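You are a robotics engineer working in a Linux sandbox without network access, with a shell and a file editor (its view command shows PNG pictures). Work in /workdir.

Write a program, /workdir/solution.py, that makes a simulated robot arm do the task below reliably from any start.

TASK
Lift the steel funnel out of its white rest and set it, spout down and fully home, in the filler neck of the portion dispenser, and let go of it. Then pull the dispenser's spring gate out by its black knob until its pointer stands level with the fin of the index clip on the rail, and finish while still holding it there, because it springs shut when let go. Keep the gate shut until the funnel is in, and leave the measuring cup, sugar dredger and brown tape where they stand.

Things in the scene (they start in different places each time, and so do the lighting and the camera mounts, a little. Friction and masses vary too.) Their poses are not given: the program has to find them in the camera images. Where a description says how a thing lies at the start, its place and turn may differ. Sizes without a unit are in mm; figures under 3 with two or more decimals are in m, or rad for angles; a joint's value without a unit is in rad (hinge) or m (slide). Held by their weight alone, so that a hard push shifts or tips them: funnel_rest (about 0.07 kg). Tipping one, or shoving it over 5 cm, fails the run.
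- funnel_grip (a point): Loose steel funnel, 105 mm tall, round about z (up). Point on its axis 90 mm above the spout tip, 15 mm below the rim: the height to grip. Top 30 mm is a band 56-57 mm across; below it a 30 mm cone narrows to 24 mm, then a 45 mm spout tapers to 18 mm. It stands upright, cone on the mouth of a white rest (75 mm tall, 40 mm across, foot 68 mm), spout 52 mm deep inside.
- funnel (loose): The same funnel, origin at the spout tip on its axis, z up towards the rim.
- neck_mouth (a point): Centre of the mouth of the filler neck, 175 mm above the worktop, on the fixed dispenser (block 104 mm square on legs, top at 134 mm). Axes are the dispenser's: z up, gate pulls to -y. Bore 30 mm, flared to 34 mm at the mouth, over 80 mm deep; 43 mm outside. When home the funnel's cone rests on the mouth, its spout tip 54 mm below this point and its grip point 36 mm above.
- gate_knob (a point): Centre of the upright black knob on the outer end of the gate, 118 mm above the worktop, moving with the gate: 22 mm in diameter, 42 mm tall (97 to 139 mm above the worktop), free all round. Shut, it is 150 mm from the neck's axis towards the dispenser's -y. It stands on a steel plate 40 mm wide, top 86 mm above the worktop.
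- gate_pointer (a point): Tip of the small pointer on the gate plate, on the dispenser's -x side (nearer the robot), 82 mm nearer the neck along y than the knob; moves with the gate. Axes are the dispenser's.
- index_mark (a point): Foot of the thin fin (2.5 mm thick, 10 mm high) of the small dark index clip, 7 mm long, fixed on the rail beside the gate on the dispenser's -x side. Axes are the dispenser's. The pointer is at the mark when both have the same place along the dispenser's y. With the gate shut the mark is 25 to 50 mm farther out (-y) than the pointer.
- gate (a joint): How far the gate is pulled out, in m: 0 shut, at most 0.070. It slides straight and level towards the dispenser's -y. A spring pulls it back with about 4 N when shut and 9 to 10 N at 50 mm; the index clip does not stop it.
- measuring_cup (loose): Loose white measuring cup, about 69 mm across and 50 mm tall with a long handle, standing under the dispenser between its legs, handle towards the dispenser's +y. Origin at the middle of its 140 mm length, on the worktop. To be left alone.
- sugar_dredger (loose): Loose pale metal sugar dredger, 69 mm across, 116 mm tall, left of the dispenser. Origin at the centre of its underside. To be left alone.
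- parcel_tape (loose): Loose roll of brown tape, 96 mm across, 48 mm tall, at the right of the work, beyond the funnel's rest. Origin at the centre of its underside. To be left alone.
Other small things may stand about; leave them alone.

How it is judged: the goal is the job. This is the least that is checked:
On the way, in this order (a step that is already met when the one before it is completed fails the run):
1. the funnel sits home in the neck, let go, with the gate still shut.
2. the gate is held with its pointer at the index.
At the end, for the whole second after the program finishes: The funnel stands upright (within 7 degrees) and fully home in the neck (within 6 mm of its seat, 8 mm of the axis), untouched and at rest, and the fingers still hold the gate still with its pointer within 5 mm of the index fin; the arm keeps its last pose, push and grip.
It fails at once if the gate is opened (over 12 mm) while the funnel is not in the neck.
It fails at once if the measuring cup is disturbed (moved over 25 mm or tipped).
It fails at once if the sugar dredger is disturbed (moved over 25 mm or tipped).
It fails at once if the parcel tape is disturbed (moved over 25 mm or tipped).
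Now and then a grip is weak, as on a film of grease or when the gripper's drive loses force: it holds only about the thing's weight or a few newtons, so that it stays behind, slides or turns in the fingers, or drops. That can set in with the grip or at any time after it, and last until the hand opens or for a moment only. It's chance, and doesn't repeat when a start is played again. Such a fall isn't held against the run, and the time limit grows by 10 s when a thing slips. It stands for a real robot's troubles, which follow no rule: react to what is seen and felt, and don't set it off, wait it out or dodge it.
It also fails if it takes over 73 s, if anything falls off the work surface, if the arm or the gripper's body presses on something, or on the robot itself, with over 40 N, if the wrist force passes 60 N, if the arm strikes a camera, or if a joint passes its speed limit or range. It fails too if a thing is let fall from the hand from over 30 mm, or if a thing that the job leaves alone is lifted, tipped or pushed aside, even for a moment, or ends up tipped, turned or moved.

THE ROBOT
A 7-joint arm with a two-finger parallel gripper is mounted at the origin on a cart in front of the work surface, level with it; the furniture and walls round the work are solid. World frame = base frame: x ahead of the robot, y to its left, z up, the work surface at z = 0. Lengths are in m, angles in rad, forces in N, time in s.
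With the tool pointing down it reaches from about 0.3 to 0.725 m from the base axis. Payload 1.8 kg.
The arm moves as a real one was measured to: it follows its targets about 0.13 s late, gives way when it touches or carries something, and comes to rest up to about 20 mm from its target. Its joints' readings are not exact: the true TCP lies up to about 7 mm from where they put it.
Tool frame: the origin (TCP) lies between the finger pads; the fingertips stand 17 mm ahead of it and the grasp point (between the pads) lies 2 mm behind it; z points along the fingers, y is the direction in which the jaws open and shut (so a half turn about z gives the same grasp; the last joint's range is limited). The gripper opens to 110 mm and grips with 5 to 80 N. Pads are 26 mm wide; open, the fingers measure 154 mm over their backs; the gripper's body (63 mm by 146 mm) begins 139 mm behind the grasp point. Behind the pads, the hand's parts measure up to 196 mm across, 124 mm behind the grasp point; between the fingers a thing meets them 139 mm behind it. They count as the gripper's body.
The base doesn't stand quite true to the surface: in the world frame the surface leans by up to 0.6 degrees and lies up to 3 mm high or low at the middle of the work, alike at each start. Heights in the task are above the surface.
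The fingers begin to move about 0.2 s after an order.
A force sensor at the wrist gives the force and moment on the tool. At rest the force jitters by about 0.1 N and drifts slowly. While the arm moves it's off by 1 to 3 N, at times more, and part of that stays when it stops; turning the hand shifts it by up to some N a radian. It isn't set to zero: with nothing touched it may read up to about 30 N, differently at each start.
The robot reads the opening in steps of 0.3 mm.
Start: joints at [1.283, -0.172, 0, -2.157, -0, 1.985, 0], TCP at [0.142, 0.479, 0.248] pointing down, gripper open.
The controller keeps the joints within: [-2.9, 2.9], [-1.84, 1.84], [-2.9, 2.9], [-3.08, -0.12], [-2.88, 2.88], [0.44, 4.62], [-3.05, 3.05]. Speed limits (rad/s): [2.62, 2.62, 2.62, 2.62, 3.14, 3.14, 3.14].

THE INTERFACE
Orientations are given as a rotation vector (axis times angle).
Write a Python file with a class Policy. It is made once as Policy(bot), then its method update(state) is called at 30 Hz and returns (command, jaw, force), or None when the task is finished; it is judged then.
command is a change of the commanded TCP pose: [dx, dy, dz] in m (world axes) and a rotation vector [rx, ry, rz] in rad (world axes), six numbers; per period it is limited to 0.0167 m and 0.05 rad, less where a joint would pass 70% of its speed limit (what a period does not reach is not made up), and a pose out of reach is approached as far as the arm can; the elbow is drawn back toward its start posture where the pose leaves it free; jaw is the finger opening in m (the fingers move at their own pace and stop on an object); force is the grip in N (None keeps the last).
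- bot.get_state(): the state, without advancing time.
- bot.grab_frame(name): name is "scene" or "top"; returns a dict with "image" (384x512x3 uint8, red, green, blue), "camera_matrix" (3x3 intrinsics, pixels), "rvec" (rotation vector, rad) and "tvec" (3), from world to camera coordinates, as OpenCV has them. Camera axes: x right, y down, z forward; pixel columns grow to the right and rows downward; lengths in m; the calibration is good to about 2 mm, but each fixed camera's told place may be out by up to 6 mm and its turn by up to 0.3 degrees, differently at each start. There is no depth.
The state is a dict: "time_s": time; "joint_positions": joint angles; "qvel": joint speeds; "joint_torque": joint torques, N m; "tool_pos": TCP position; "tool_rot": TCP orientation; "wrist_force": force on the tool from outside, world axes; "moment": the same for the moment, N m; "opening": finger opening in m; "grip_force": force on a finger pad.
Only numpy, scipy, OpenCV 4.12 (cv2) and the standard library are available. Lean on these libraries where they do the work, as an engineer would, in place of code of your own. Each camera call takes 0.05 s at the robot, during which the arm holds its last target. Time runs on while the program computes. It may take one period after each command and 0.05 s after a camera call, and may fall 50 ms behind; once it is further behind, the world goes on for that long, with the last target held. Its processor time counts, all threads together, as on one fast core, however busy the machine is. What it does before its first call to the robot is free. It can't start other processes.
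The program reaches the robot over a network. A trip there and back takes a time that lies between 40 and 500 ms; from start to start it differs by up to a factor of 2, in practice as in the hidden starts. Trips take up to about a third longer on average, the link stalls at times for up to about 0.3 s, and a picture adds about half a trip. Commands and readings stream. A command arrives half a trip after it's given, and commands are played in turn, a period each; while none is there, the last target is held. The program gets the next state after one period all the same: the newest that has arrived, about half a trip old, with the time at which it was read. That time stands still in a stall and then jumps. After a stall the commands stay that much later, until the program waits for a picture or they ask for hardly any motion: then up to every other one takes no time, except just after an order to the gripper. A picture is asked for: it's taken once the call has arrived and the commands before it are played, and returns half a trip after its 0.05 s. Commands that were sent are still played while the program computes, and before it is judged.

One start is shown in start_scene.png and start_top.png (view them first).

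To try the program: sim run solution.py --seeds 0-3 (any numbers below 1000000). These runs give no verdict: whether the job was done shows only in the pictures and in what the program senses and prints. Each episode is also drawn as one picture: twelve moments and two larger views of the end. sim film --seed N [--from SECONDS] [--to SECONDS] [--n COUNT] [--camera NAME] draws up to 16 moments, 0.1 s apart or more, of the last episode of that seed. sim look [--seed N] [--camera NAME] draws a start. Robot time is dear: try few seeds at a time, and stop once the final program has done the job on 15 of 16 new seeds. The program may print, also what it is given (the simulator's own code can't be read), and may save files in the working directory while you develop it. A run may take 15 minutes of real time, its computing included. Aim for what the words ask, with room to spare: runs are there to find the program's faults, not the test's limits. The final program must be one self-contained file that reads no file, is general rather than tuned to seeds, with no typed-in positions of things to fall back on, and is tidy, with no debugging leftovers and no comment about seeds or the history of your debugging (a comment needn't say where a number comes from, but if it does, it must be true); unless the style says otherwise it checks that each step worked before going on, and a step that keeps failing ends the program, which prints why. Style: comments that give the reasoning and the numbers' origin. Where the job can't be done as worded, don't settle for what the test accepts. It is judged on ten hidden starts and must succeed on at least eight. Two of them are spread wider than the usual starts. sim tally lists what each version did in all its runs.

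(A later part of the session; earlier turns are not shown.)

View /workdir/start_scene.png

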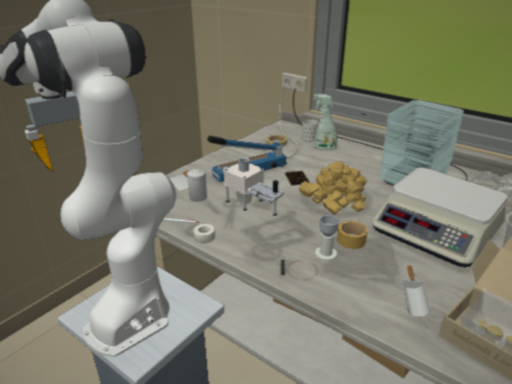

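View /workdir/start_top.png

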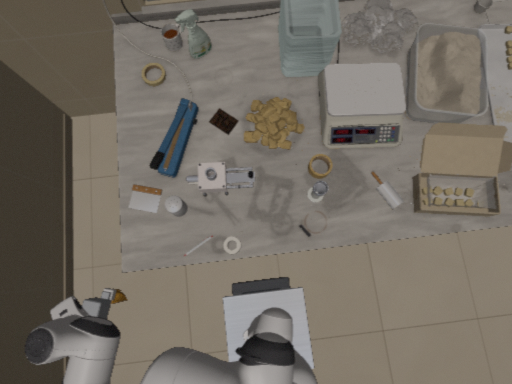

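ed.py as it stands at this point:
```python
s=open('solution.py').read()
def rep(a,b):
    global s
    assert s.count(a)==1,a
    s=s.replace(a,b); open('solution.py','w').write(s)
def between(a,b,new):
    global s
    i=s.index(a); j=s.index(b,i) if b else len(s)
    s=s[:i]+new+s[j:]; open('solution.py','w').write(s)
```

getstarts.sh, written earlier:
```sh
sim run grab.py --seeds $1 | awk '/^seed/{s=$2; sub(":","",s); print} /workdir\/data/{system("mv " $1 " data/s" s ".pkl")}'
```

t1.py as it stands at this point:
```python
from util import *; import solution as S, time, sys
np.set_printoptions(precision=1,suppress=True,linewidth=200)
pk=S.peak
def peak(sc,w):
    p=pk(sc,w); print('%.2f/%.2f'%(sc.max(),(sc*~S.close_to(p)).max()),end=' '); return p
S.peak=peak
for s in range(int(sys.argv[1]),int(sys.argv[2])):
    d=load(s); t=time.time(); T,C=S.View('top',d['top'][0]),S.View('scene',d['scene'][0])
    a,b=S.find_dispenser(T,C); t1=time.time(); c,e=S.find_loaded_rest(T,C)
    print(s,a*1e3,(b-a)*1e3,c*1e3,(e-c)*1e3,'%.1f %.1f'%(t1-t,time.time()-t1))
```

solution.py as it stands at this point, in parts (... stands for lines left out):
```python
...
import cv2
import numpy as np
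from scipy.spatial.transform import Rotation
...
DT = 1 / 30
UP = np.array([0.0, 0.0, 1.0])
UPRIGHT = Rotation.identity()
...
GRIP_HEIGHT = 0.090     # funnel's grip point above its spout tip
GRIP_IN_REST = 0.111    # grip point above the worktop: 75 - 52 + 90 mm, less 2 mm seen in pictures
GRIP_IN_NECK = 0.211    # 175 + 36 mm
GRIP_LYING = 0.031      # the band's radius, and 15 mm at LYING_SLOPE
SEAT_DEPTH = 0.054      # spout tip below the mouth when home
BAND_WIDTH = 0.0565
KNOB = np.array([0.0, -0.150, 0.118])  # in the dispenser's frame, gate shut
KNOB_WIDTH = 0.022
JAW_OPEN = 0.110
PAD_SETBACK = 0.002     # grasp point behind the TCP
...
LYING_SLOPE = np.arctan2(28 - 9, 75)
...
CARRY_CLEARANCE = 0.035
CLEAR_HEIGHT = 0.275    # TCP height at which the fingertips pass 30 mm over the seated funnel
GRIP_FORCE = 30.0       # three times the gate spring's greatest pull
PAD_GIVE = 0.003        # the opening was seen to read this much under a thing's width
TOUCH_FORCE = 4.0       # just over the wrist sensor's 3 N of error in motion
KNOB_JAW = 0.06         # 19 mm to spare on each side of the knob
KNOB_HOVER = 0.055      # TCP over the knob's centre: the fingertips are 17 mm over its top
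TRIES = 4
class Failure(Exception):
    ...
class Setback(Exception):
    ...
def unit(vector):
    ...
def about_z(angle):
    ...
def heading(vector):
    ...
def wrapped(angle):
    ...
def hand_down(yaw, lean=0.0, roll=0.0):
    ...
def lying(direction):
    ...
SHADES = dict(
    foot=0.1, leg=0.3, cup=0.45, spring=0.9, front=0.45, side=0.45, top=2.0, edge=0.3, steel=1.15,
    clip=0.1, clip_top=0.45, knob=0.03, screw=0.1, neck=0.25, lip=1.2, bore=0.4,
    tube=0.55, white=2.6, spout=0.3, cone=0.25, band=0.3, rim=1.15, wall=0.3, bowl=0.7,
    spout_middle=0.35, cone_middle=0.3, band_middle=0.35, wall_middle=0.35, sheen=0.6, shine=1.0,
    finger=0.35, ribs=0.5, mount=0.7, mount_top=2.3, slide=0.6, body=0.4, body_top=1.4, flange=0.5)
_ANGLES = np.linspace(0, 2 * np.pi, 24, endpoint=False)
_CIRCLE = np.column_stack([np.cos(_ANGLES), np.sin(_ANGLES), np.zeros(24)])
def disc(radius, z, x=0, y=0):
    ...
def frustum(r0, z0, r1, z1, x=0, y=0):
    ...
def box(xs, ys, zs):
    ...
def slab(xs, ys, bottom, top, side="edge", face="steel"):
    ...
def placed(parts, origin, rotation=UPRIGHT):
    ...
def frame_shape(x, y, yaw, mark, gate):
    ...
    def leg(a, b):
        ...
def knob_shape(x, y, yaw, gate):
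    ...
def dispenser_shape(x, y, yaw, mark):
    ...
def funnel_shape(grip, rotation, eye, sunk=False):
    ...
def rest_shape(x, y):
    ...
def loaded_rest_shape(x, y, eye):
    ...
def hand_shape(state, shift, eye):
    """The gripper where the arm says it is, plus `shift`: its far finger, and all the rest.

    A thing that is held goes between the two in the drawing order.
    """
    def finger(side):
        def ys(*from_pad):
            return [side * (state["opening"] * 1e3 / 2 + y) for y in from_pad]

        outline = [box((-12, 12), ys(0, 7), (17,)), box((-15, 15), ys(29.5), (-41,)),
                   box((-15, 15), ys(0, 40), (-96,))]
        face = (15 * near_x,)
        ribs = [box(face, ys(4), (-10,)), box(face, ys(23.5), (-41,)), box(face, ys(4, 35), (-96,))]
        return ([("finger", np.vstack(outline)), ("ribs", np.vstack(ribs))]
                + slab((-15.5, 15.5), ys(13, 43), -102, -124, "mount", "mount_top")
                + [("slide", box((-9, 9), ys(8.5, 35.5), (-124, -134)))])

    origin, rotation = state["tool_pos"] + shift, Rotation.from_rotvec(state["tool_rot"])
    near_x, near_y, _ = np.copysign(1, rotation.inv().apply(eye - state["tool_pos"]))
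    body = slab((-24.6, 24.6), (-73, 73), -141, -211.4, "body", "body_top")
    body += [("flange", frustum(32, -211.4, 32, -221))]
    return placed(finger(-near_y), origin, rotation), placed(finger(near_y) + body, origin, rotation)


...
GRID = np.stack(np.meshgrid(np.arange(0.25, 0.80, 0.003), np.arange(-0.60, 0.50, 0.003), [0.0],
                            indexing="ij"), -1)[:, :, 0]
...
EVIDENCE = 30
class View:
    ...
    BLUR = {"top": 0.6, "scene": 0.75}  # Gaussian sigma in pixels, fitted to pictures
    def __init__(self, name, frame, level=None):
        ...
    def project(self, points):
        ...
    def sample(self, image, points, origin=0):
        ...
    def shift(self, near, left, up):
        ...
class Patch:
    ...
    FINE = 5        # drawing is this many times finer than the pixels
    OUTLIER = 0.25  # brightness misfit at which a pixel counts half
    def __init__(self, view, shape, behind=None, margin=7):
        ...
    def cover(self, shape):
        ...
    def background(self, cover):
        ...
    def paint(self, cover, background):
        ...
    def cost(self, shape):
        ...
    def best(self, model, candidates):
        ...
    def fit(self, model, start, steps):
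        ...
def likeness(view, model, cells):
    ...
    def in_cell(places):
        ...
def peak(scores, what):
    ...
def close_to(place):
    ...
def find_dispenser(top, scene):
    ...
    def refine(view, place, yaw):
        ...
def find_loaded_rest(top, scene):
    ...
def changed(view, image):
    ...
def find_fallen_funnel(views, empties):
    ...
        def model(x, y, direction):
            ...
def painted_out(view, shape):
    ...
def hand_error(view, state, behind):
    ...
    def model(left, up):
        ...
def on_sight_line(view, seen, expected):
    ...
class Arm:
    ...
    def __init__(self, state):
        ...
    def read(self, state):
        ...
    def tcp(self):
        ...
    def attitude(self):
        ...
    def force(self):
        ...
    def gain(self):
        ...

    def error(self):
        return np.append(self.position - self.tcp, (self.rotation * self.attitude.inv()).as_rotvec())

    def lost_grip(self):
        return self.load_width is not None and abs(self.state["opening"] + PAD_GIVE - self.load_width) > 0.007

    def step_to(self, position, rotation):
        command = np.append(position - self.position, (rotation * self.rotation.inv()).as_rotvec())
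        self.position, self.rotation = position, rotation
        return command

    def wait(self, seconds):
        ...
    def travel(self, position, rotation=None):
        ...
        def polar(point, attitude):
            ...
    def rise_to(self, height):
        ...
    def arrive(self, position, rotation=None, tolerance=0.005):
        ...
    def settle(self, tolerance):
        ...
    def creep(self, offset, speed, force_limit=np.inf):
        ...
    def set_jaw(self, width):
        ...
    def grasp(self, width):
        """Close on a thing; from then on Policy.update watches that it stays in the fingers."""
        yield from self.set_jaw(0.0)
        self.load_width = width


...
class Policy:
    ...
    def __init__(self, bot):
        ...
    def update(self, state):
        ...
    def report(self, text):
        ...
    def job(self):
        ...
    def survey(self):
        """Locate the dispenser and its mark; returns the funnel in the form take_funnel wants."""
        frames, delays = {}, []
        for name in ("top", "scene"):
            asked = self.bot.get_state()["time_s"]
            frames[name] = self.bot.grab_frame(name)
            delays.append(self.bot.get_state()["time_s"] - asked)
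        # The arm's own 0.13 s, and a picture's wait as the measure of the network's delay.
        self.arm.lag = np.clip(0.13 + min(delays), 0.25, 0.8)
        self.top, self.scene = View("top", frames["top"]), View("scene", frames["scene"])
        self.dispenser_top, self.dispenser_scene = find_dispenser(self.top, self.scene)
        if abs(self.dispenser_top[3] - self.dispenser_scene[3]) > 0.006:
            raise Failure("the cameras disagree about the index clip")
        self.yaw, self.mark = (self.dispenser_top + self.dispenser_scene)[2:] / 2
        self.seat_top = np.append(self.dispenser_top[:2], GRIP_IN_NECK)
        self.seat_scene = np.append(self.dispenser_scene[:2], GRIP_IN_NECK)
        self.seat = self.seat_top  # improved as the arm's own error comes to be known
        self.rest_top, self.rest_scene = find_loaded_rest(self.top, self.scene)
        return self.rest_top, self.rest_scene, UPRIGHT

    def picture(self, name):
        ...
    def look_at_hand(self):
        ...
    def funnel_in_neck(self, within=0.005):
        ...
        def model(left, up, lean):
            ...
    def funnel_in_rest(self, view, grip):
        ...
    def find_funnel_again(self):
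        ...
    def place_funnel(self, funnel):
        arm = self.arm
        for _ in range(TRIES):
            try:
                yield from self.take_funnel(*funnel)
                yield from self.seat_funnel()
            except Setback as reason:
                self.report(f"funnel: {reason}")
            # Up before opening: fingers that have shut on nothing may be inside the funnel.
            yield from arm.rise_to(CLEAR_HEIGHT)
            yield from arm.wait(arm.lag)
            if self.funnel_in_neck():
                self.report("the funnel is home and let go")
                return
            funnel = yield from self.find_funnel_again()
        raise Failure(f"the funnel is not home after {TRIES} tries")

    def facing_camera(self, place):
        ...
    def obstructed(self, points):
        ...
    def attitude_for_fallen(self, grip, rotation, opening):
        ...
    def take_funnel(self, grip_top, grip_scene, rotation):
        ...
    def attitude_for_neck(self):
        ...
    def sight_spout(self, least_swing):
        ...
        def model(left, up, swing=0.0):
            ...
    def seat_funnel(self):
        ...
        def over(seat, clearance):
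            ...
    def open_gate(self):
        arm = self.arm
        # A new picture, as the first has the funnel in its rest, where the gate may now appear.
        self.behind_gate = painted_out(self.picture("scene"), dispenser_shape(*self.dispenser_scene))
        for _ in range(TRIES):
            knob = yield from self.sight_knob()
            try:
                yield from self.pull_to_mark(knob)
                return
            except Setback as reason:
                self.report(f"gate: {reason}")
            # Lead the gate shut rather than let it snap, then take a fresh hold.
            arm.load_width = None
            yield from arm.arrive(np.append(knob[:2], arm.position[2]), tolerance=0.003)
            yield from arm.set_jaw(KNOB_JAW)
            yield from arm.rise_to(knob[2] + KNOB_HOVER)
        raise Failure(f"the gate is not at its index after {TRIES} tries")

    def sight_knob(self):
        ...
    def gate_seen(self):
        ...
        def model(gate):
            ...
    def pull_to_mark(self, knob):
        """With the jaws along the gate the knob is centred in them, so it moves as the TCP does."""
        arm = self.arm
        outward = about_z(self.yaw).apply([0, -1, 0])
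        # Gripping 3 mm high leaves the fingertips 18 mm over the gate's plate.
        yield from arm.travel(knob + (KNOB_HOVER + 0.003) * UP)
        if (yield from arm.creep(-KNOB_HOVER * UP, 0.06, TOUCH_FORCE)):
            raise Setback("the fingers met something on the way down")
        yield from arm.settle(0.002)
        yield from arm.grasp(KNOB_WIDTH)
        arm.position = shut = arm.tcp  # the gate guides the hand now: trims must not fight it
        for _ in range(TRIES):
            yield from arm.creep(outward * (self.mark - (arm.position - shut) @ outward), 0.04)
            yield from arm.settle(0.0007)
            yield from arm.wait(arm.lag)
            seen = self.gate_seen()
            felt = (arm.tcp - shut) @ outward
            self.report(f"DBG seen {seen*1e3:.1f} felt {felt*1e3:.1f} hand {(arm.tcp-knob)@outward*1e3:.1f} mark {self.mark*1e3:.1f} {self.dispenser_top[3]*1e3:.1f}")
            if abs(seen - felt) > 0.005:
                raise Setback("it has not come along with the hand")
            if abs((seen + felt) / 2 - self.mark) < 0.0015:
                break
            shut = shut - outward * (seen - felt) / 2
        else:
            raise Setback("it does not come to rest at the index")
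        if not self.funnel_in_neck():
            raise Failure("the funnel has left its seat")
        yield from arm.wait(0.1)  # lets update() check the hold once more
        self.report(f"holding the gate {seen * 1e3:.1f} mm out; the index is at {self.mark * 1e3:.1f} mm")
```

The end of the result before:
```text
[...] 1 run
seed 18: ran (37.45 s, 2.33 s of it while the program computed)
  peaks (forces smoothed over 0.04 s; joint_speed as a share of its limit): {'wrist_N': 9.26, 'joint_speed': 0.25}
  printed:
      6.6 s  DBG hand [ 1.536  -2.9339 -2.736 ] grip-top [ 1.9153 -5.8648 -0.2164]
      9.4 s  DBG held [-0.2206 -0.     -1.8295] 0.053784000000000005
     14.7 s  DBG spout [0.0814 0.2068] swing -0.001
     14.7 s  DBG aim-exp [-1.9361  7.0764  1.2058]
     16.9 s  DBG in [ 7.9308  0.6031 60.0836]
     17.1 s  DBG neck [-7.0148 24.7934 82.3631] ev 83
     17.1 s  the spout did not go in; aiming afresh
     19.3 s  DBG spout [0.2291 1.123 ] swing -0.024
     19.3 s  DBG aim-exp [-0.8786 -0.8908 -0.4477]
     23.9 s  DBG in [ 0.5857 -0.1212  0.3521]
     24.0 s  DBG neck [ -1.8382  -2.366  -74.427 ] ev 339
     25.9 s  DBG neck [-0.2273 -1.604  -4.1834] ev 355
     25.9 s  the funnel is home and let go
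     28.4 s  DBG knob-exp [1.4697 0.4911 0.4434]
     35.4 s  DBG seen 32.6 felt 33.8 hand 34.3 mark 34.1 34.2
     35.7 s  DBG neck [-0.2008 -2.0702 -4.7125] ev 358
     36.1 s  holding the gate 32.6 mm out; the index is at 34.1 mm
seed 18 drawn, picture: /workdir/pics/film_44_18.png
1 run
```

```bash
cd /workdir; python3 - <<'E'
from ed import *
between("        outline = [box((-12","    origin, rotation =",'''        outline = [box((-12, 12), ys(0, 7), (16,)), box((-15, 15), ys(29.5), (-42.5,)),
                   box((-15, 15), ys(0, 40), (-97.5,))]
        face = (15 * near_x,)
        ribs = [box(face, ys(4), (-11.5,)), box(face, ys(23.5), (-42.5,)), box(face, ys(4, 35), (-97.5,))]
        return ([("finger", np.vstack(outline)), ("ribs", np.vstack(ribs))]
                + slab((-15.5, 15.5), ys(13, 43), -103.5, -125.5, "mount", "mount_top")
                + [("slide", box((-9, 9), ys(8.5, 35.5), (-125.5, -135.5)))])

''')
rep("-141, -211.4,","-142.5, -213,"); rep("(32, -211.4, 32, -221)","(32, -213, 32, -223)")
rep("        self.yaw, self.mark = (self.dispenser_top + self.dispenser_scene)[2:] / 2\n","""        # The top camera counts double: it looks across the rail, so the clip's height cannot mislead it.
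        self.yaw, self.mark = (2 * self.dispenser_top + self.dispenser_scene)[2:] / 3
""")
rep('''        yield from self.set_jaw(0.0)
        self.load_width = width
''','''        for _ in range(TRIES):
            yield from self.set_jaw(0.0)
            if not self.squeeze_is_weak():
                self.load_width = width
                return
            yield from self.set_jaw(width + 0.02)
        raise Setback("the fingers get no firm hold")
''')
rep("    def step_to(",'''    def squeeze_is_weak(self):
        return self.state["grip_force"] < GRIP_FORCE / 2

    def step_to(''')
rep('''        yield from arm.wait(0.1)  # lets update() check the hold once more
''','''        yield from arm.wait(0.1)  # lets update() check the opening once more
        if arm.squeeze_is_weak():
            raise Setback("the hold is too weak to be left")
''')
rep("            if abs(seen - felt) > 0.005:","            # With a good hold the two were seen to agree within 2 mm, and their mean is used.\n            if abs(seen - felt) > 0.005:")
rep("            shut = shut - outward * (seen - felt) / 2\n","            travel = self.mark - (seen - felt) / 2\n")
rep("outward * (self.mark - (arm.position","outward * (travel - (arm.position")
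rep("trims must not fight it\n","trims must not fight it\n        travel = self.mark\n")
E
cp solution.py solution_dbg.py; sed -i '/DBG/d' solution.py; sed -i 's|/workdir/solution.py|/workdir/solution_dbg.py|' dev.py
bash getstarts.sh 20-39 >/dev/null; sed -i 's/c\*1e3,(e-c)\*1e3/c[:2]*1e3,(e-c)[:2]*1e3/' t1.py; OMP_NUM_THREADS=1 python3 t1.py 20 40; cat solution.py | sed -n '1,75p;215,240p'
```

```bash
cd /workdir; sed -n '/^class Arm/,$p' solution.py; wc solution.py
```

```text
0.79/0.45 0.51/0.31 0.54/0.52 0.59/0.43 0.54/0.48 20 [571.8 175.4  68.8  47.3] [ 9.2  5.2 -2.4 -1.1] [373.9 133.5] [21.7  0.9] 0.8 0.3
0.85/0.40 0.88/0.47 0.91/0.54 0.93/0.00 0.91/0.38 21 [ 548.2   67.  -239.7   25.2] [ 4.7  3.4  0.3 -0.2] [ 608.8 -353.1] [ 1.8 -1.3] 0.8 0.2
0.80/0.44 0.78/0.28 0.87/0.54 0.87/-0.00 0.95/0.36 22 [585.   60.  152.9  25.3] [-11.9   0.1  -6.1  -1.5] [ 385.6 -298.9] [-10.    2.5] 0.8 0.2
0.82/0.43 0.77/0.45 0.75/0.54 0.75/0.00 0.90/0.31 23 [629.3 158.9 292.1  44.7] [ 2.9  8.1  2.8 -1. ] [ 544.  -425.9] [2.4 4.4] 0.9 0.2
0.77/0.40 0.86/0.30 0.88/0.52 0.88/-0.00 0.89/0.37 24 [579.6  40.6  52.1  35.5] [ 1.8 -4.2  0.9 -0.7] [ 493.1 -277.9] [ 1.2 -4.4] 0.8 0.2
0.79/0.40 0.74/0.25 0.89/0.53 0.89/-0.00 0.94/0.47 25 [538.5 121.  -41.6  44.5] [  0.5 -11.6 -11.8  -0.2] [ 501.9 -230.5] [-1.8 -9.6] 0.8 0.2
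0.85/0.43 0.79/0.35 0.82/0.53 0.88/0.20 0.82/0.26 26 [582.   40.5 128.   28.2] [-1.7  1.1  3.5 -0.4] [ 507.5 -320.4] [0.1 0.3] 1.0 0.2
0.85/0.40 0.83/0.32 0.90/0.56 0.90/0.00 0.92/0.38 27 [516.  112.  -72.1  30.5] [-2.8  3.2 -5.  -1.6] [ 470.1 -379.7] [-5.1  4.5] 0.8 0.2
0.82/0.39 0.87/0.43 0.91/0.53 0.91/0.00 0.91/0.47 28 [ 500.8  260.3 -274.    41.4] [-6.6 -5.7 -9.7 -3.5] [ 427.5 -404.5] [-11.8  -1.8] 0.8 0.2
0.86/0.40 0.69/0.36 0.86/0.54 0.91/0.14 0.86/0.18 29 [ 589.4  133.2 -113.5   49. ] [15.1 -4.2 -7.4 -1.2] [ 583.4 -344.7] [11.1 -8.4] 0.8 0.2
0.86/0.43 0.75/0.35 0.66/0.56 0.90/0.15 0.66/0.33 30 [546.3 149.9 111.9  27.3] [ 9.1  2.2  0.7 -1. ] [ 482.8 -380.8] [7.2 1.6] 0.8 0.2
0.85/0.39 0.74/0.49 0.89/0.54 0.89/-0.00 0.94/0.32 31 [616.7 126.4  25.6  49.9] [-4.   4.6  3.6 -2.1] [ 473.3 -464.5] [-4.3  0.9] 0.8 0.2
0.85/0.40 0.85/0.39 0.91/0.51 0.91/0.00 0.94/0.49 32 [632.7 123.3 -81.2  25.8] [ -9.8 -18.   -0.3  -1.7] [ 601.2 -229.4] [ -8.7 -15.3] 0.8 0.2
0.89/0.42 0.82/0.32 0.85/0.52 0.85/-0.00 0.89/0.40 33 [ 589.3  177.  -126.5   40.8] [ 1.5 -8.  -2.7 -2.2] [ 375.6 -393. ] [-0.  -5.5] 0.9 0.2
0.87/0.49 0.87/0.37 0.93/0.55 0.93/-0.00 0.94/0.31 34 [471.7 168.3 154.7  31.2] [ 3.2 10.3  3.5 -3.2] [ 540.9 -372.1] [5.  9.8] 0.9 0.2
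0.85/0.39 0.88/0.46 0.91/0.53 0.91/-0.00 0.95/0.34 35 [522.3  22.8 358.8  51.7] [ -1.2 -10.9   4.   -2.3] [ 460.9 -279.6] [-1.2 -9.6] 0.9 0.2
0.89/0.42 0.91/0.37 0.88/0.51 0.93/-0.00 0.88/0.42 36 [530.5 206.6 -20.1  35.7] [ 0.6  7.  -4.6  0.6] [ 431.1 -362.1] [-3.1  5.7] 0.8 0.2
0.94/0.47 0.86/0.37 0.90/0.58 0.90/0.00 0.96/0.45 37 [526.6 156.5 195.3  38.6] [ -5.3 -10.6  -8.3  -1.3] [ 428.3 -478.5] [-5.  -4.6] 0.9 0.2
0.90/0.44 0.91/0.42 0.89/0.48 0.89/-0.00 0.94/0.39 38 [556.9 194.2 140.9  49.5] [-10.8 -12.1  -0.9  -2.3] [ 427.9 -349.6] [ -9.3 -10.2] 1.0 0.2
0.90/0.41 0.87/0.45 0.85/0.58 0.85/-0.00 0.90/0.35 39 [560.1 234.1 -87.7  30.5] [ 3.6 -0.9 -3.  -2.4] [ 387.1 -283.8] [2.1 0.7] 0.8 0.2
"""Seat the funnel in the dispenser's neck, then hold the spring gate at its index.

Seeing. A pixel spans 3 to 4 mm, so things are located by drawing a model of them and moving
it until the drawing matches the picture, which resolves a fraction of a pixel. Each camera and
the arm may be out by more than the 8 mm that the spout has to spare in the neck, so only
differences within one camera are trusted: hand to funnel, spout to neck, gate to dispenser.
The arm hides its own work from the top camera, which therefore only sees the bench while the
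arm is away; the close work is watched by the scene camera.

Moving. The job is one generator that yields a pose change for each control period.

Shapes are in mm, all else in m, rad, N and s. Sizes are those of the task's description;
the ones it does not give (rails, legs, finger outline) were fitted to camera pictures.
"""
import cv2
import numpy as np
from scipy.spatial.transform import Rotation

cv2.setNumThreads(1)  # all threads' time is charged, so more of them gain nothing

DT = 1 / 30
UP = np.array([0.0, 0.0, 1.0])
UPRIGHT = Rotation.identity()

# From the task's description.
GRIP_HEIGHT = 0.090     # funnel's grip point above its spout tip
GRIP_IN_REST = 0.111    # grip point above the worktop: 75 - 52 + 90 mm, less 2 mm seen in pictures
GRIP_IN_NECK = 0.211    # 175 + 36 mm
GRIP_LYING = 0.031      # the band's radius, and 15 mm at LYING_SLOPE
SEAT_DEPTH = 0.054      # spout tip below the mouth when home
BAND_WIDTH = 0.0565
KNOB = np.array([0.0, -0.150, 0.118])  # in the dispenser's frame, gate shut
KNOB_WIDTH = 0.022
JAW_OPEN = 0.110
PAD_SETBACK = 0.002     # grasp point behind the TCP

# A fallen funnel lies on its spout's tip (radius 9 mm) and its band's edge (28 mm, 75 mm on).
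LYING_SLOPE = np.arctan2(28 - 9, 75)
# Spout tip above the mouth on the way there: the funnel can slide 30 mm and still be held.
CARRY_CLEARANCE = 0.035
CLEAR_HEIGHT = 0.275    # TCP height at which the fingertips pass 30 mm over the seated funnel
GRIP_FORCE = 30.0       # three times the gate spring's greatest pull
PAD_GIVE = 0.003        # the opening was seen to read this much under a thing's width
TOUCH_FORCE = 4.0       # just over the wrist sensor's 3 N of error in motion
KNOB_JAW = 0.06         # 19 mm to spare on each side of the knob
KNOB_HOVER = 0.055      # TCP over the knob's centre: the fingertips are 17 mm over its top
TRIES = 4


class Failure(Exception):
    """The job cannot go on; the text says why."""


class Setback(Exception):
    """A step went wrong but can be tried again."""


def unit(vector):
    return vector / np.linalg.norm(vector)


def about_z(angle):
    return Rotation.from_rotvec(angle * UP)


def heading(vector):
    return np.arctan2(vector[1], vector[0])


def wrapped(angle):
    return (angle + np.pi) % (2 * np.pi) - np.pi


def hand_down(yaw, lean=0.0, roll=0.0):
    """Fingers down, but for a `lean` towards the heading `yaw`, across which the jaws close."""

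# Places on the worktop that are searched: a 3 mm grid over the arm's reach ahead of the cart.
GRID = np.stack(np.meshgrid(np.arange(0.25, 0.80, 0.003), np.arange(-0.60, 0.50, 0.003), [0.0],
                            indexing="ij"), -1)[:, :, 0]
# Drop in Patch.cost that shows a funnel to be there: the worth of some 40 plainly changed pixels.
EVIDENCE = 30


class View:
    """One picture with its calibration, in linear light, the worktop's brightness being 1."""

    BLUR = {"top": 0.6, "scene": 0.75}  # Gaussian sigma in pixels, fitted to pictures

    def __init__(self, name, frame, level=None):
        self.blur = self.BLUR[name]
        rotation = Rotation.from_rotvec(frame["rvec"]).as_matrix()
        self.eye = -rotation.T @ frame["tvec"]
        self.matrix = frame["camera_matrix"] @ rotation
        light = (frame["image"].astype(np.float32) / 255) ** 2.2
        self.level = level or float(np.median(self.sample(light, GRID)))
        self.image = light / self.level

    def project(self, points):
        rays = (points - self.eye) @ self.matrix.T
        return rays[..., :2] / rays[..., 2:]
```

```text
class Arm:
    """Motions as generators of commands.

    `position` and `rotation` are the pose that the hand is meant to have. Friction and load
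    leave it some mm off its target, so trims are sent on top of the planned motion.
    """

    def __init__(self, state):
        self.state = state
        self.fresh = True
        self.position = np.array(state["tool_pos"])
        self.rotation = Rotation.from_rotvec(state["tool_rot"])
        self.jaw = JAW_OPEN
        self.load_width = None  # of the thing that should be between the fingers
        self.lag = 0.35  # from a command to the reading of its effect; measured in the survey

    def read(self, state):
        self.fresh = state["time_s"] > self.state["time_s"]
        self.state = state

    @property
    def tcp(self):
        return np.array(self.state["tool_pos"])

    @property
    def attitude(self):
        return Rotation.from_rotvec(self.state["tool_rot"])

    @property
    def force(self):
        return np.array(self.state["wrist_force"])

    @property
    def gain(self):
        """Share of an error to correct per period: half per lag, and none on a stale reading."""
        return self.fresh * 0.5 * DT / self.lag

    def error(self):
        return np.append(self.position - self.tcp, (self.rotation * self.attitude.inv()).as_rotvec())

    def lost_grip(self):
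        return self.load_width is not None and abs(self.state["opening"] + PAD_GIVE - self.load_width) > 0.007

    def squeeze_is_weak(self):
        return self.state["grip_force"] < GRIP_FORCE / 2

    def step_to(self, position, rotation):
        command = np.append(position - self.position, (rotation * self.rotation.inv()).as_rotvec())
        self.position, self.rotation = position, rotation
        return command

    def wait(self, seconds):
        for _ in range(round(seconds / DT)):
            yield np.zeros(6)

    def travel(self, position, rotation=None):
        """Smooth move on an arc round the base, which keeps the hand clear of the robot.

        The hand's yaw is counted from the arm's heading, as the last joint's angle is, so that
        the turn never leads through that joint's limit.
        """
        def polar(point, attitude):
            yaw, pitch, roll = attitude.as_euler("ZYX")
            return np.array([np.hypot(*point[:2]), heading(point), point[2],
                             wrapped(yaw - heading(point)), -pitch, wrapped(roll - np.pi)])

        start = polar(self.position, self.rotation)
        change = polar(position, self.rotation if rotation is None else rotation) - start
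        length = np.linalg.norm(change[:3] * (1, start[0], 1))
        # Means of 0.33 m/s and 0.7 rad/s keep the peaks under the controller's limits, beyond
        # which motion is lost; the root keeps the acceleration of short moves under 1 m/s^2.
        seconds = max(length / 0.33, np.linalg.norm(change[3:]) / 0.7, np.sqrt(5 * length), 0.2)
        for share in (1 - np.cos(np.linspace(0, np.pi, round(seconds / DT) + 1)[1:])) / 2:
            radius, angle, z, yaw, lean, roll = start + share * change
            yield self.step_to(np.array([radius * np.cos(angle), radius * np.sin(angle), z]),
                               hand_down(angle + yaw, lean, roll))

    def rise_to(self, height):
        if height > self.position[2]:
            yield from self.travel(np.append(self.position[:2], height))

    def arrive(self, position, rotation=None, tolerance=0.005):
        yield from self.travel(position, rotation)
        yield from self.wait(self.lag)
        yield from self.settle(tolerance)

    def settle(self, tolerance):
        """Trim until the hand has stayed at its pose for five readings, for 2.5 s at the most."""
        good = 0
        for _ in range(round(2.5 / DT)):
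            error = self.error()
            worst = max(np.linalg.norm(error[:3]), np.linalg.norm(error[3:]) * GRIP_HEIGHT)
            good = good + self.fresh if worst < tolerance else 0
            if good == 5:
                return
            yield self.gain * error

    def creep(self, offset, speed, force_limit=np.inf):
        """Straight move, trimmed sideways; stops and returns True if it meets `force_limit`."""
        along, unloaded = unit(offset), self.force
        periods = max(round(np.linalg.norm(offset) / speed / DT), 1)
        for period in range(periods + round(self.lag / DT)):
            if (unloaded - self.force) @ along > force_limit:
                return True
            error = self.error()
            error[:3] -= along * (error[:3] @ along)
            advance = offset / periods * (period < periods)
            yield self.step_to(self.position + advance, self.rotation) + self.gain * error
        return False

    def set_jaw(self, width):
        """Order an opening, and wait until the fingers have started and stopped again."""
        self.jaw, self.load_width = width, None
        first, steady = self.state["opening"], 0
        for _ in range(round(2 / DT)):
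            before = self.state["opening"]
            yield np.zeros(6)
            now = self.state["opening"]
            started = abs(now - first) > 0.003 or abs(now - width) < 0.003
            steady = steady + self.fresh if started and abs(now - before) < 0.0005 else 0
            if steady == 4:
                return

    def grasp(self, width):
        """Close on a thing; from then on Policy.update watches that it stays in the fingers."""
        for _ in range(TRIES):
            yield from self.set_jaw(0.0)
            if not self.squeeze_is_weak():
                self.load_width = width
                return
            yield from self.set_jaw(width + 0.02)
        raise Setback("the fingers get no firm hold")


# ---------------------------------------------------------------------------------- the job

class Policy:
    """A place named `..._top` or `..._scene` is as that camera has it; others are the arm's."""

    def __init__(self, bot):
        self.bot = bot
        self.arm = Arm(bot.get_state())
        self.out_of_view = np.append(self.arm.position[:2], CLEAR_HEIGHT), self.arm.rotation
        self.commands = self.job()

    def update(self, state):
        self.arm.read(state)
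        try:
            if self.arm.lost_grip():
                self.arm.load_width = None
                command = self.commands.throw(Setback("the fingers lost their hold"))
            else:
                command = next(self.commands)
        except StopIteration:
            return None
        except Failure as reason:
            self.report(f"giving up: {reason}")
            return None
        return command, self.arm.jaw, GRIP_FORCE

    def report(self, text):
        print(f"{self.arm.state['time_s']:5.1f} s  {text}")

    def job(self):
        funnel = self.survey()
        yield from self.place_funnel(funnel)
        yield from self.open_gate()

    # ------------------------------------------------------------------------------ looking

    def survey(self):
        """Locate the dispenser and its mark; returns the funnel in the form take_funnel wants."""
        frames, delays = {}, []
        for name in ("top", "scene"):
            asked = self.bot.get_state()["time_s"]
            frames[name] = self.bot.grab_frame(name)
            delays.append(self.bot.get_state()["time_s"] - asked)
        # The arm's own 0.13 s, and a picture's wait as the measure of the network's delay.
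        self.arm.lag = np.clip(0.13 + min(delays), 0.25, 0.8)
        self.top, self.scene = View("top", frames["top"]), View("scene", frames["scene"])
        self.dispenser_top, self.dispenser_scene = find_dispenser(self.top, self.scene)
        if abs(self.dispenser_top[3] - self.dispenser_scene[3]) > 0.006:
            raise Failure("the cameras disagree about the index clip")
        # The top camera counts double: it looks across the rail, so the clip's height cannot mislead it.
        self.yaw, self.mark = (2 * self.dispenser_top + self.dispenser_scene)[2:] / 3
        self.seat_top = np.append(self.dispenser_top[:2], GRIP_IN_NECK)
        self.seat_scene = np.append(self.dispenser_scene[:2], GRIP_IN_NECK)
        self.seat = self.seat_top  # improved as the arm's own error comes to be known
        self.rest_top, self.rest_scene = find_loaded_rest(self.top, self.scene)
        return self.rest_top, self.rest_scene, UPRIGHT

    def picture(self, name):
        view = View(name, self.bot.grab_frame(name), getattr(self, name).level)
        self.arm.read(self.bot.get_state())
        return view

    def look_at_hand(self):
        """A scene picture, the hand's error in it, and the hand's shape where it is seen."""
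        view = self.picture("scene")
        error = hand_error(view, self.arm.state, self.scene.image)
        return view, error, hand_shape(self.arm.state, error, view.eye)

    def funnel_in_neck(self, within=0.005):
        """Whether the funnel is seen `within` a distance of its seat; at the default it is home.

        Once it is home, the spout's 6 mm of play in the bore keep it within 7 degrees of upright.
        """
        def model(left, up, lean):
            # It tips about the mouth. A lean towards the camera hardly shows and is not fitted.
            rotation = Rotation.from_rotvec(lean * np.cross(view.shift(seat, 1, 0), UP))
            above = (GRIP_HEIGHT - SEAT_DEPTH) * UP
            grip = seat + view.shift(seat, left, up) - above + rotation.apply(above)
            return far + funnel_shape(grip, rotation, view.eye, sunk=True) + near

        seat = self.seat_scene
        view, _, (far, near) = self.look_at_hand()
        patch = Patch(view, model(0, 0, 0) + model(0, 0.06, 0), self.scene.image)
        start = patch.best(model, [(0, up, 0) for up in np.arange(0, 0.06, 0.006)])
        pose = patch.fit(model, start, (0.001, 0.001, 0.02))
        evidence = patch.cost(far + near) - patch.cost(model(*pose))
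        return evidence > EVIDENCE and np.hypot(*pose[:2]) < within

    def funnel_in_rest(self, view, grip):
        """Whether the place round `grip` looks as the funnel did in the first scene picture."""
        steps = np.linspace(-0.03, 0.03, 15)
        square = np.array([[view.shift(grip, left, up - 0.01) for left in steps] for up in steps])
        difference = view.sample(view.image, grip + square) - view.sample(self.scene.image, self.rest_scene + square)
        return np.mean(np.abs(difference).max(2) > 0.15) < 0.3

    def find_funnel_again(self):
        """Look for the funnel in its rest, askew in the neck, or on its side on the worktop."""
        if self.funnel_in_rest(self.picture("scene"), self.rest_scene):
            return self.rest_top, self.rest_scene, UPRIGHT
        if self.funnel_in_neck(0.015):
            return self.seat_top, self.seat_scene, UPRIGHT
        yield from self.arm.travel(*self.out_of_view)
        yield from self.arm.wait(self.arm.lag)
        views = self.picture("top"), self.picture("scene")
        empties = [painted_out(view, funnel_shape(grip, UPRIGHT, view.eye, sunk=True))
                   for view, grip in ((self.top, self.rest_top), (self.scene, self.rest_scene))]
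        fallen = find_fallen_funnel(views, empties)
        if fallen is not None and np.linalg.norm(fallen[0, :2] - self.rest_top[:2]) > 0.05:
            return *(np.append(pose[:2], GRIP_LYING) for pose in fallen), lying(fallen[:, 2].mean())
        # That leaves the rest, which may have been nudged.
        by_top, by_scene = find_loaded_rest(*views)
        if not self.funnel_in_rest(views[1], by_scene):
            raise Failure("the funnel is not in the neck, in its rest or on its side on the worktop")
        return by_top, by_scene, UPRIGHT

    # --------------------------------------------------------------------------- the funnel

    def place_funnel(self, funnel):
        arm = self.arm
        for _ in range(TRIES):
            try:
                yield from self.take_funnel(*funnel)
                yield from self.seat_funnel()
            except Setback as reason:
                self.report(f"funnel: {reason}")
            # Up before opening: fingers that have shut on nothing may be inside the funnel.
            yield from arm.rise_to(CLEAR_HEIGHT)
            yield from arm.wait(arm.lag)
            if self.funnel_in_neck():
                self.report("the funnel is home and let go")
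                return
            funnel = yield from self.find_funnel_again()
        raise Failure(f"the funnel is not home after {TRIES} tries")

    def facing_camera(self, place):
        """Jaws across the line of sight: the camera sees between them and can centre them."""
        return hand_down(heading(place - self.scene.eye))

    def obstructed(self, points):
        """Whether any point is in the dispenser or the rest (with 6 mm to spare), or in clutter."""
        local = about_z(-self.yaw).apply(points - self.seat_top * (1, 1, 0)) * 1e3
        blocks = [((-58, -58, 0), (58, 107, 140)), ((-28, -28, 0), (28, 28, 181)),  # body, neck
                  ((-46, -171, 0), (46, 0, 92)), ((-17, -167, 0), (17, -133, 145))]  # rails, knob
        if any(((local > low) & (local < high)).all(1).any() for low, high in blocks):
            return True
        if np.any((np.linalg.norm((points - self.rest_top)[:, :2], axis=1) < 0.026) & (points[:, 2] < 0.081)):
            return True
        # What is not coloured like the worktop is taken to stand as high as the roll of tape.
        worktop = np.median(self.top.sample(self.top.image, GRID), (0, 1))
        colours = self.top.sample(self.top.image, points[None, points[:, 2] < 0.05])[0] / worktop
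        return np.any((colours.max(1) > 1.4 * colours.min(1)) | (colours.min(1) > 1.6))

    def attitude_for_fallen(self, grip, rotation, opening):
        """Hand attitude for a funnel on its side.

        Standing it up takes a turn of 76 degrees. The hand leans by up to half of that now, as far
        as its reach and the things round about allow, and by the remainder at the neck.
        """
        direction = heading(-rotation.apply(UP))
        # Cross-sections of the fingers and the body, every 10 mm back from the fingertips.
        sections = []
        for back in np.arange(-0.017, 0.22, 0.01):
            half_x = np.interp(back, (0.12, 0.14), (0.015, 0.032))
            half_y = opening / 2 + np.interp(back, (-0.017, 0.1), (0.015, 0.045))
            sections.append(box((-half_x, half_x), np.linspace(-half_y, half_y, 9), (-back,)))
        for lean in np.radians([40, 30, 20, 10, 0]):
            attitude = hand_down(direction, lean)
            if abs(wrapped(direction - heading(grip))) > 2.3:  # too near the last joint's limit
                attitude *= about_z(np.pi)
            wrist = grip - attitude.apply(0.33 * UP)
            if np.hypot(*wrist[:2]) < 0.725 and not self.obstructed(grip + attitude.apply(np.vstack(sections))):
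                return attitude
        raise Failure("the funnel has fallen where the hand cannot get round it")

    def take_funnel(self, grip_top, grip_scene, rotation):
        """Grip the funnel's band and lift it free; notes how it sits in the hand."""
        arm = self.arm
        if rotation is UPRIGHT:
            arm.jaw = JAW_OPEN
            attitude = self.facing_camera(grip_top)
        else:
            arm.jaw = BAND_WIDTH + 0.025  # no wider than needed, down among other things
            attitude = self.attitude_for_fallen(grip_top, rotation, arm.jaw)
        hover = 0.06 * UP  # the fingertips are then 15 mm or more over the funnel
        yield from arm.travel(np.append(grip_top[:2], CLEAR_HEIGHT), attitude)
        yield from arm.arrive(grip_top + hover)
        view, error, _ = self.look_at_hand()
        grip = on_sight_line(view, grip_scene - error, grip_top)
        self.seat = self.seat_top + grip - grip_top
        yield from arm.travel(grip + attitude.apply(PAD_SETBACK * UP) + hover)
        if (yield from arm.creep(-hover, 0.06, TOUCH_FORCE)):
            raise Setback("the fingers met something on the way down")
        yield from arm.settle(0.002)
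        yield from arm.grasp(BAND_WIDTH)
        self.held_at = arm.attitude.inv().apply(grip - arm.tcp) * (1, 0, 1)  # the jaws centre it
        self.held_axis = unit(arm.attitude.inv().apply(rotation.apply(UP)) * (1, 0, 1))
        yield from arm.creep(0.06 * UP, 0.06)  # straight up until the spout is out of its hole

    def attitude_for_neck(self):
        """Hand attitude in which the held funnel is upright."""
        lean = np.arctan2(self.held_axis[0], -self.held_axis[2])
        yaw = heading(self.seat - self.scene.eye)
        if abs(lean) > 0.4:
            # Lean over the gate, where the hand neither hides the funnel nor runs out of reach.
            yaw += 0.7 - np.pi * (lean < 0)
        return hand_down(yaw, lean)

    def sight_spout(self, least_swing):
        """Measure the funnel in the hand and the seat; returns whether the funnel was as thought."""
        def model(left, up, swing=0.0):
            turned = Rotation.from_rotvec(swing * jaws) * rotation
            return far + funnel_shape(grip + view.shift(grip, left, up), turned, view.eye) + near

        arm = self.arm
        view, error, (far, near) = self.look_at_hand()
        grip = arm.tcp + error + arm.attitude.apply(self.held_at)
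        rotation = Rotation.align_vectors([arm.attitude.apply(self.held_axis)], [UP])[0]
        jaws = arm.attitude.apply([0, 1, 0])
        # Between flat pads it can only slide, and swing about the line through them.
        patch = Patch(view, model(0, 0.02) + model(0, -0.03), self.scene.image)
        start = patch.best(model, [(0, up, swing) for up in np.arange(-0.024, 0.02, 0.008)
                                   for swing in (-0.5, -0.25, 0, 0.25, 0.5)])
        *shift, swing = patch.fit(model, start, (0.001, 0.001, 0.02))
        if abs(swing) < least_swing:
            shift, swing = patch.fit(model, shift, (0.001, 0.001)), 0.0
        shift = view.shift(grip, *shift)
        slid = np.linalg.norm(shift) > 0.005
        if slid:
            self.held_at += arm.attitude.inv().apply(shift)
        else:
            error = error + shift
        self.held_axis = Rotation.from_rotvec([0, swing, 0]).apply(self.held_axis)
        self.aim = on_sight_line(view, self.seat_scene - error, self.seat)
        return not slid and swing == 0

    def seat_funnel(self):
        """Lower the held funnel into the neck, and let go only once it is seen to be in."""
        def over(seat, clearance):
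            return seat + (SEAT_DEPTH + clearance) * UP - attitude.apply(self.held_at)

        arm = self.arm
        missed = False
        for _ in range(2 * TRIES):
            attitude = self.attitude_for_neck()
            yield from arm.rise_to(over(self.seat, CARRY_CLEARANCE)[2])
            yield from arm.arrive(over(self.seat, CARRY_CLEARANCE), attitude)
            # A firmly held funnel was seen to fit up to 0.06 rad askew, so a small swing is
            # only believed just after a miss.
            steady = self.sight_spout(0.04 if missed else 0.1)
            missed = False
            if not steady:
                self.report("the funnel has shifted in the fingers; aiming afresh")
                continue
            yield from arm.arrive(over(self.aim, 0.015), tolerance=0.0025)
            stopped_early = yield from arm.creep(-(SEAT_DEPTH + 0.005) * UP, 0.04, TOUCH_FORCE)
            if not stopped_early:
                # The last 10 mm, and 10 more of which the soft arm makes a push of a few newtons.
                yield from arm.creep(-0.02 * UP, 0.02, TOUCH_FORCE / 2)
            yield from arm.wait(arm.lag)
            grip = arm.tcp + arm.attitude.apply(self.held_at)
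            if self.funnel_in_neck(0.012):  # from here its cone guides it home
                self.seat = np.append(grip[:2], self.aim[2])
                yield from arm.set_jaw(0.09)
                return
            self.report("the spout did not go in; aiming afresh")
            missed = True
            # A spout that stands on the lip gives the mouth's height, and that settles its range.
            rise = grip[2] - SEAT_DEPTH - self.aim[2]
            if stopped_early and abs(rise) < 0.012:
                ray = self.aim - self.scene.eye
                self.seat = self.aim + ray * rise / ray[2]
        raise Failure("the spout will not go into the neck")

    # ----------------------------------------------------------------------------- the gate

    def open_gate(self):
        arm = self.arm
        # A new picture, as the first has the funnel in its rest, where the gate may now appear.
        self.behind_gate = painted_out(self.picture("scene"), dispenser_shape(*self.dispenser_scene))
        for _ in range(TRIES):
            knob = yield from self.sight_knob()
            try:
                yield from self.pull_to_mark(knob)
                return
            except Setback as reason:
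                self.report(f"gate: {reason}")
            # Lead the gate shut rather than let it snap, then take a fresh hold.
            arm.load_width = None
            yield from arm.arrive(np.append(knob[:2], arm.position[2]), tolerance=0.003)
            yield from arm.set_jaw(KNOB_JAW)
            yield from arm.rise_to(knob[2] + KNOB_HOVER)
        raise Failure(f"the gate is not at its index after {TRIES} tries")

    def sight_knob(self):
        """Hover over the knob, jaws along the gate, and return the knob's place."""
        arm = self.arm
        from_seat = about_z(self.yaw).apply(KNOB) - GRIP_IN_NECK * UP
        expected = self.seat + from_seat
        yield from arm.travel(np.append(expected[:2], arm.position[2]), hand_down(self.yaw))
        arm.jaw = KNOB_JAW
        yield from arm.arrive(expected + KNOB_HOVER * UP)
        view, error, _ = self.look_at_hand()
        return on_sight_line(view, self.seat_scene + from_seat - error, expected)

    def gate_seen(self):
        """How far the gate is out, by its plate, pointer and knob in the scene camera."""
        def model(gate):
            return frame_shape(*self.dispenser_scene, gate) + far + knob_shape(*self.dispenser_scene[:3], gate) + near

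        view, _, (far, near) = self.look_at_hand()
        patch = Patch(view, model(0.07), self.behind_gate)
        start = patch.best(model, [(gate,) for gate in np.arange(0, 0.07, 0.004)])
        return patch.fit(model, start, (0.001,))[0]

    def pull_to_mark(self, knob):
        """With the jaws along the gate the knob is centred in them, so it moves as the TCP does."""
        arm = self.arm
        outward = about_z(self.yaw).apply([0, -1, 0])
        # Gripping 3 mm high leaves the fingertips 18 mm over the gate's plate.
        yield from arm.travel(knob + (KNOB_HOVER + 0.003) * UP)
        if (yield from arm.creep(-KNOB_HOVER * UP, 0.06, TOUCH_FORCE)):
            raise Setback("the fingers met something on the way down")
        yield from arm.settle(0.002)
        yield from arm.grasp(KNOB_WIDTH)
        arm.position = shut = arm.tcp  # the gate guides the hand now: trims must not fight it
        travel = self.mark
        for _ in range(TRIES):
            yield from arm.creep(outward * (travel - (arm.position - shut) @ outward), 0.04)
            yield from arm.settle(0.0007)
            yield from arm.wait(arm.lag)
            seen = self.gate_seen()
            felt = (arm.tcp - shut) @ outward
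            # With a good hold the two were seen to agree within 2 mm, and their mean is used.
            if abs(seen - felt) > 0.005:
                raise Setback("it has not come along with the hand")
            if abs((seen + felt) / 2 - self.mark) < 0.0015:
                break
            travel = self.mark - (seen - felt) / 2
        else:
            raise Setback("it does not come to rest at the index")
        if not self.funnel_in_neck():
            raise Failure("the funnel has left its seat")
        yield from arm.wait(0.1)  # lets update() check the opening once more
        if arm.squeeze_is_weak():
            raise Setback("the hold is too weak to be left")
        self.report(f"holding the gate {seen * 1e3:.1f} mm out; the index is at {self.mark * 1e3:.1f} mm")
  954  5723 47112 solution.py
```

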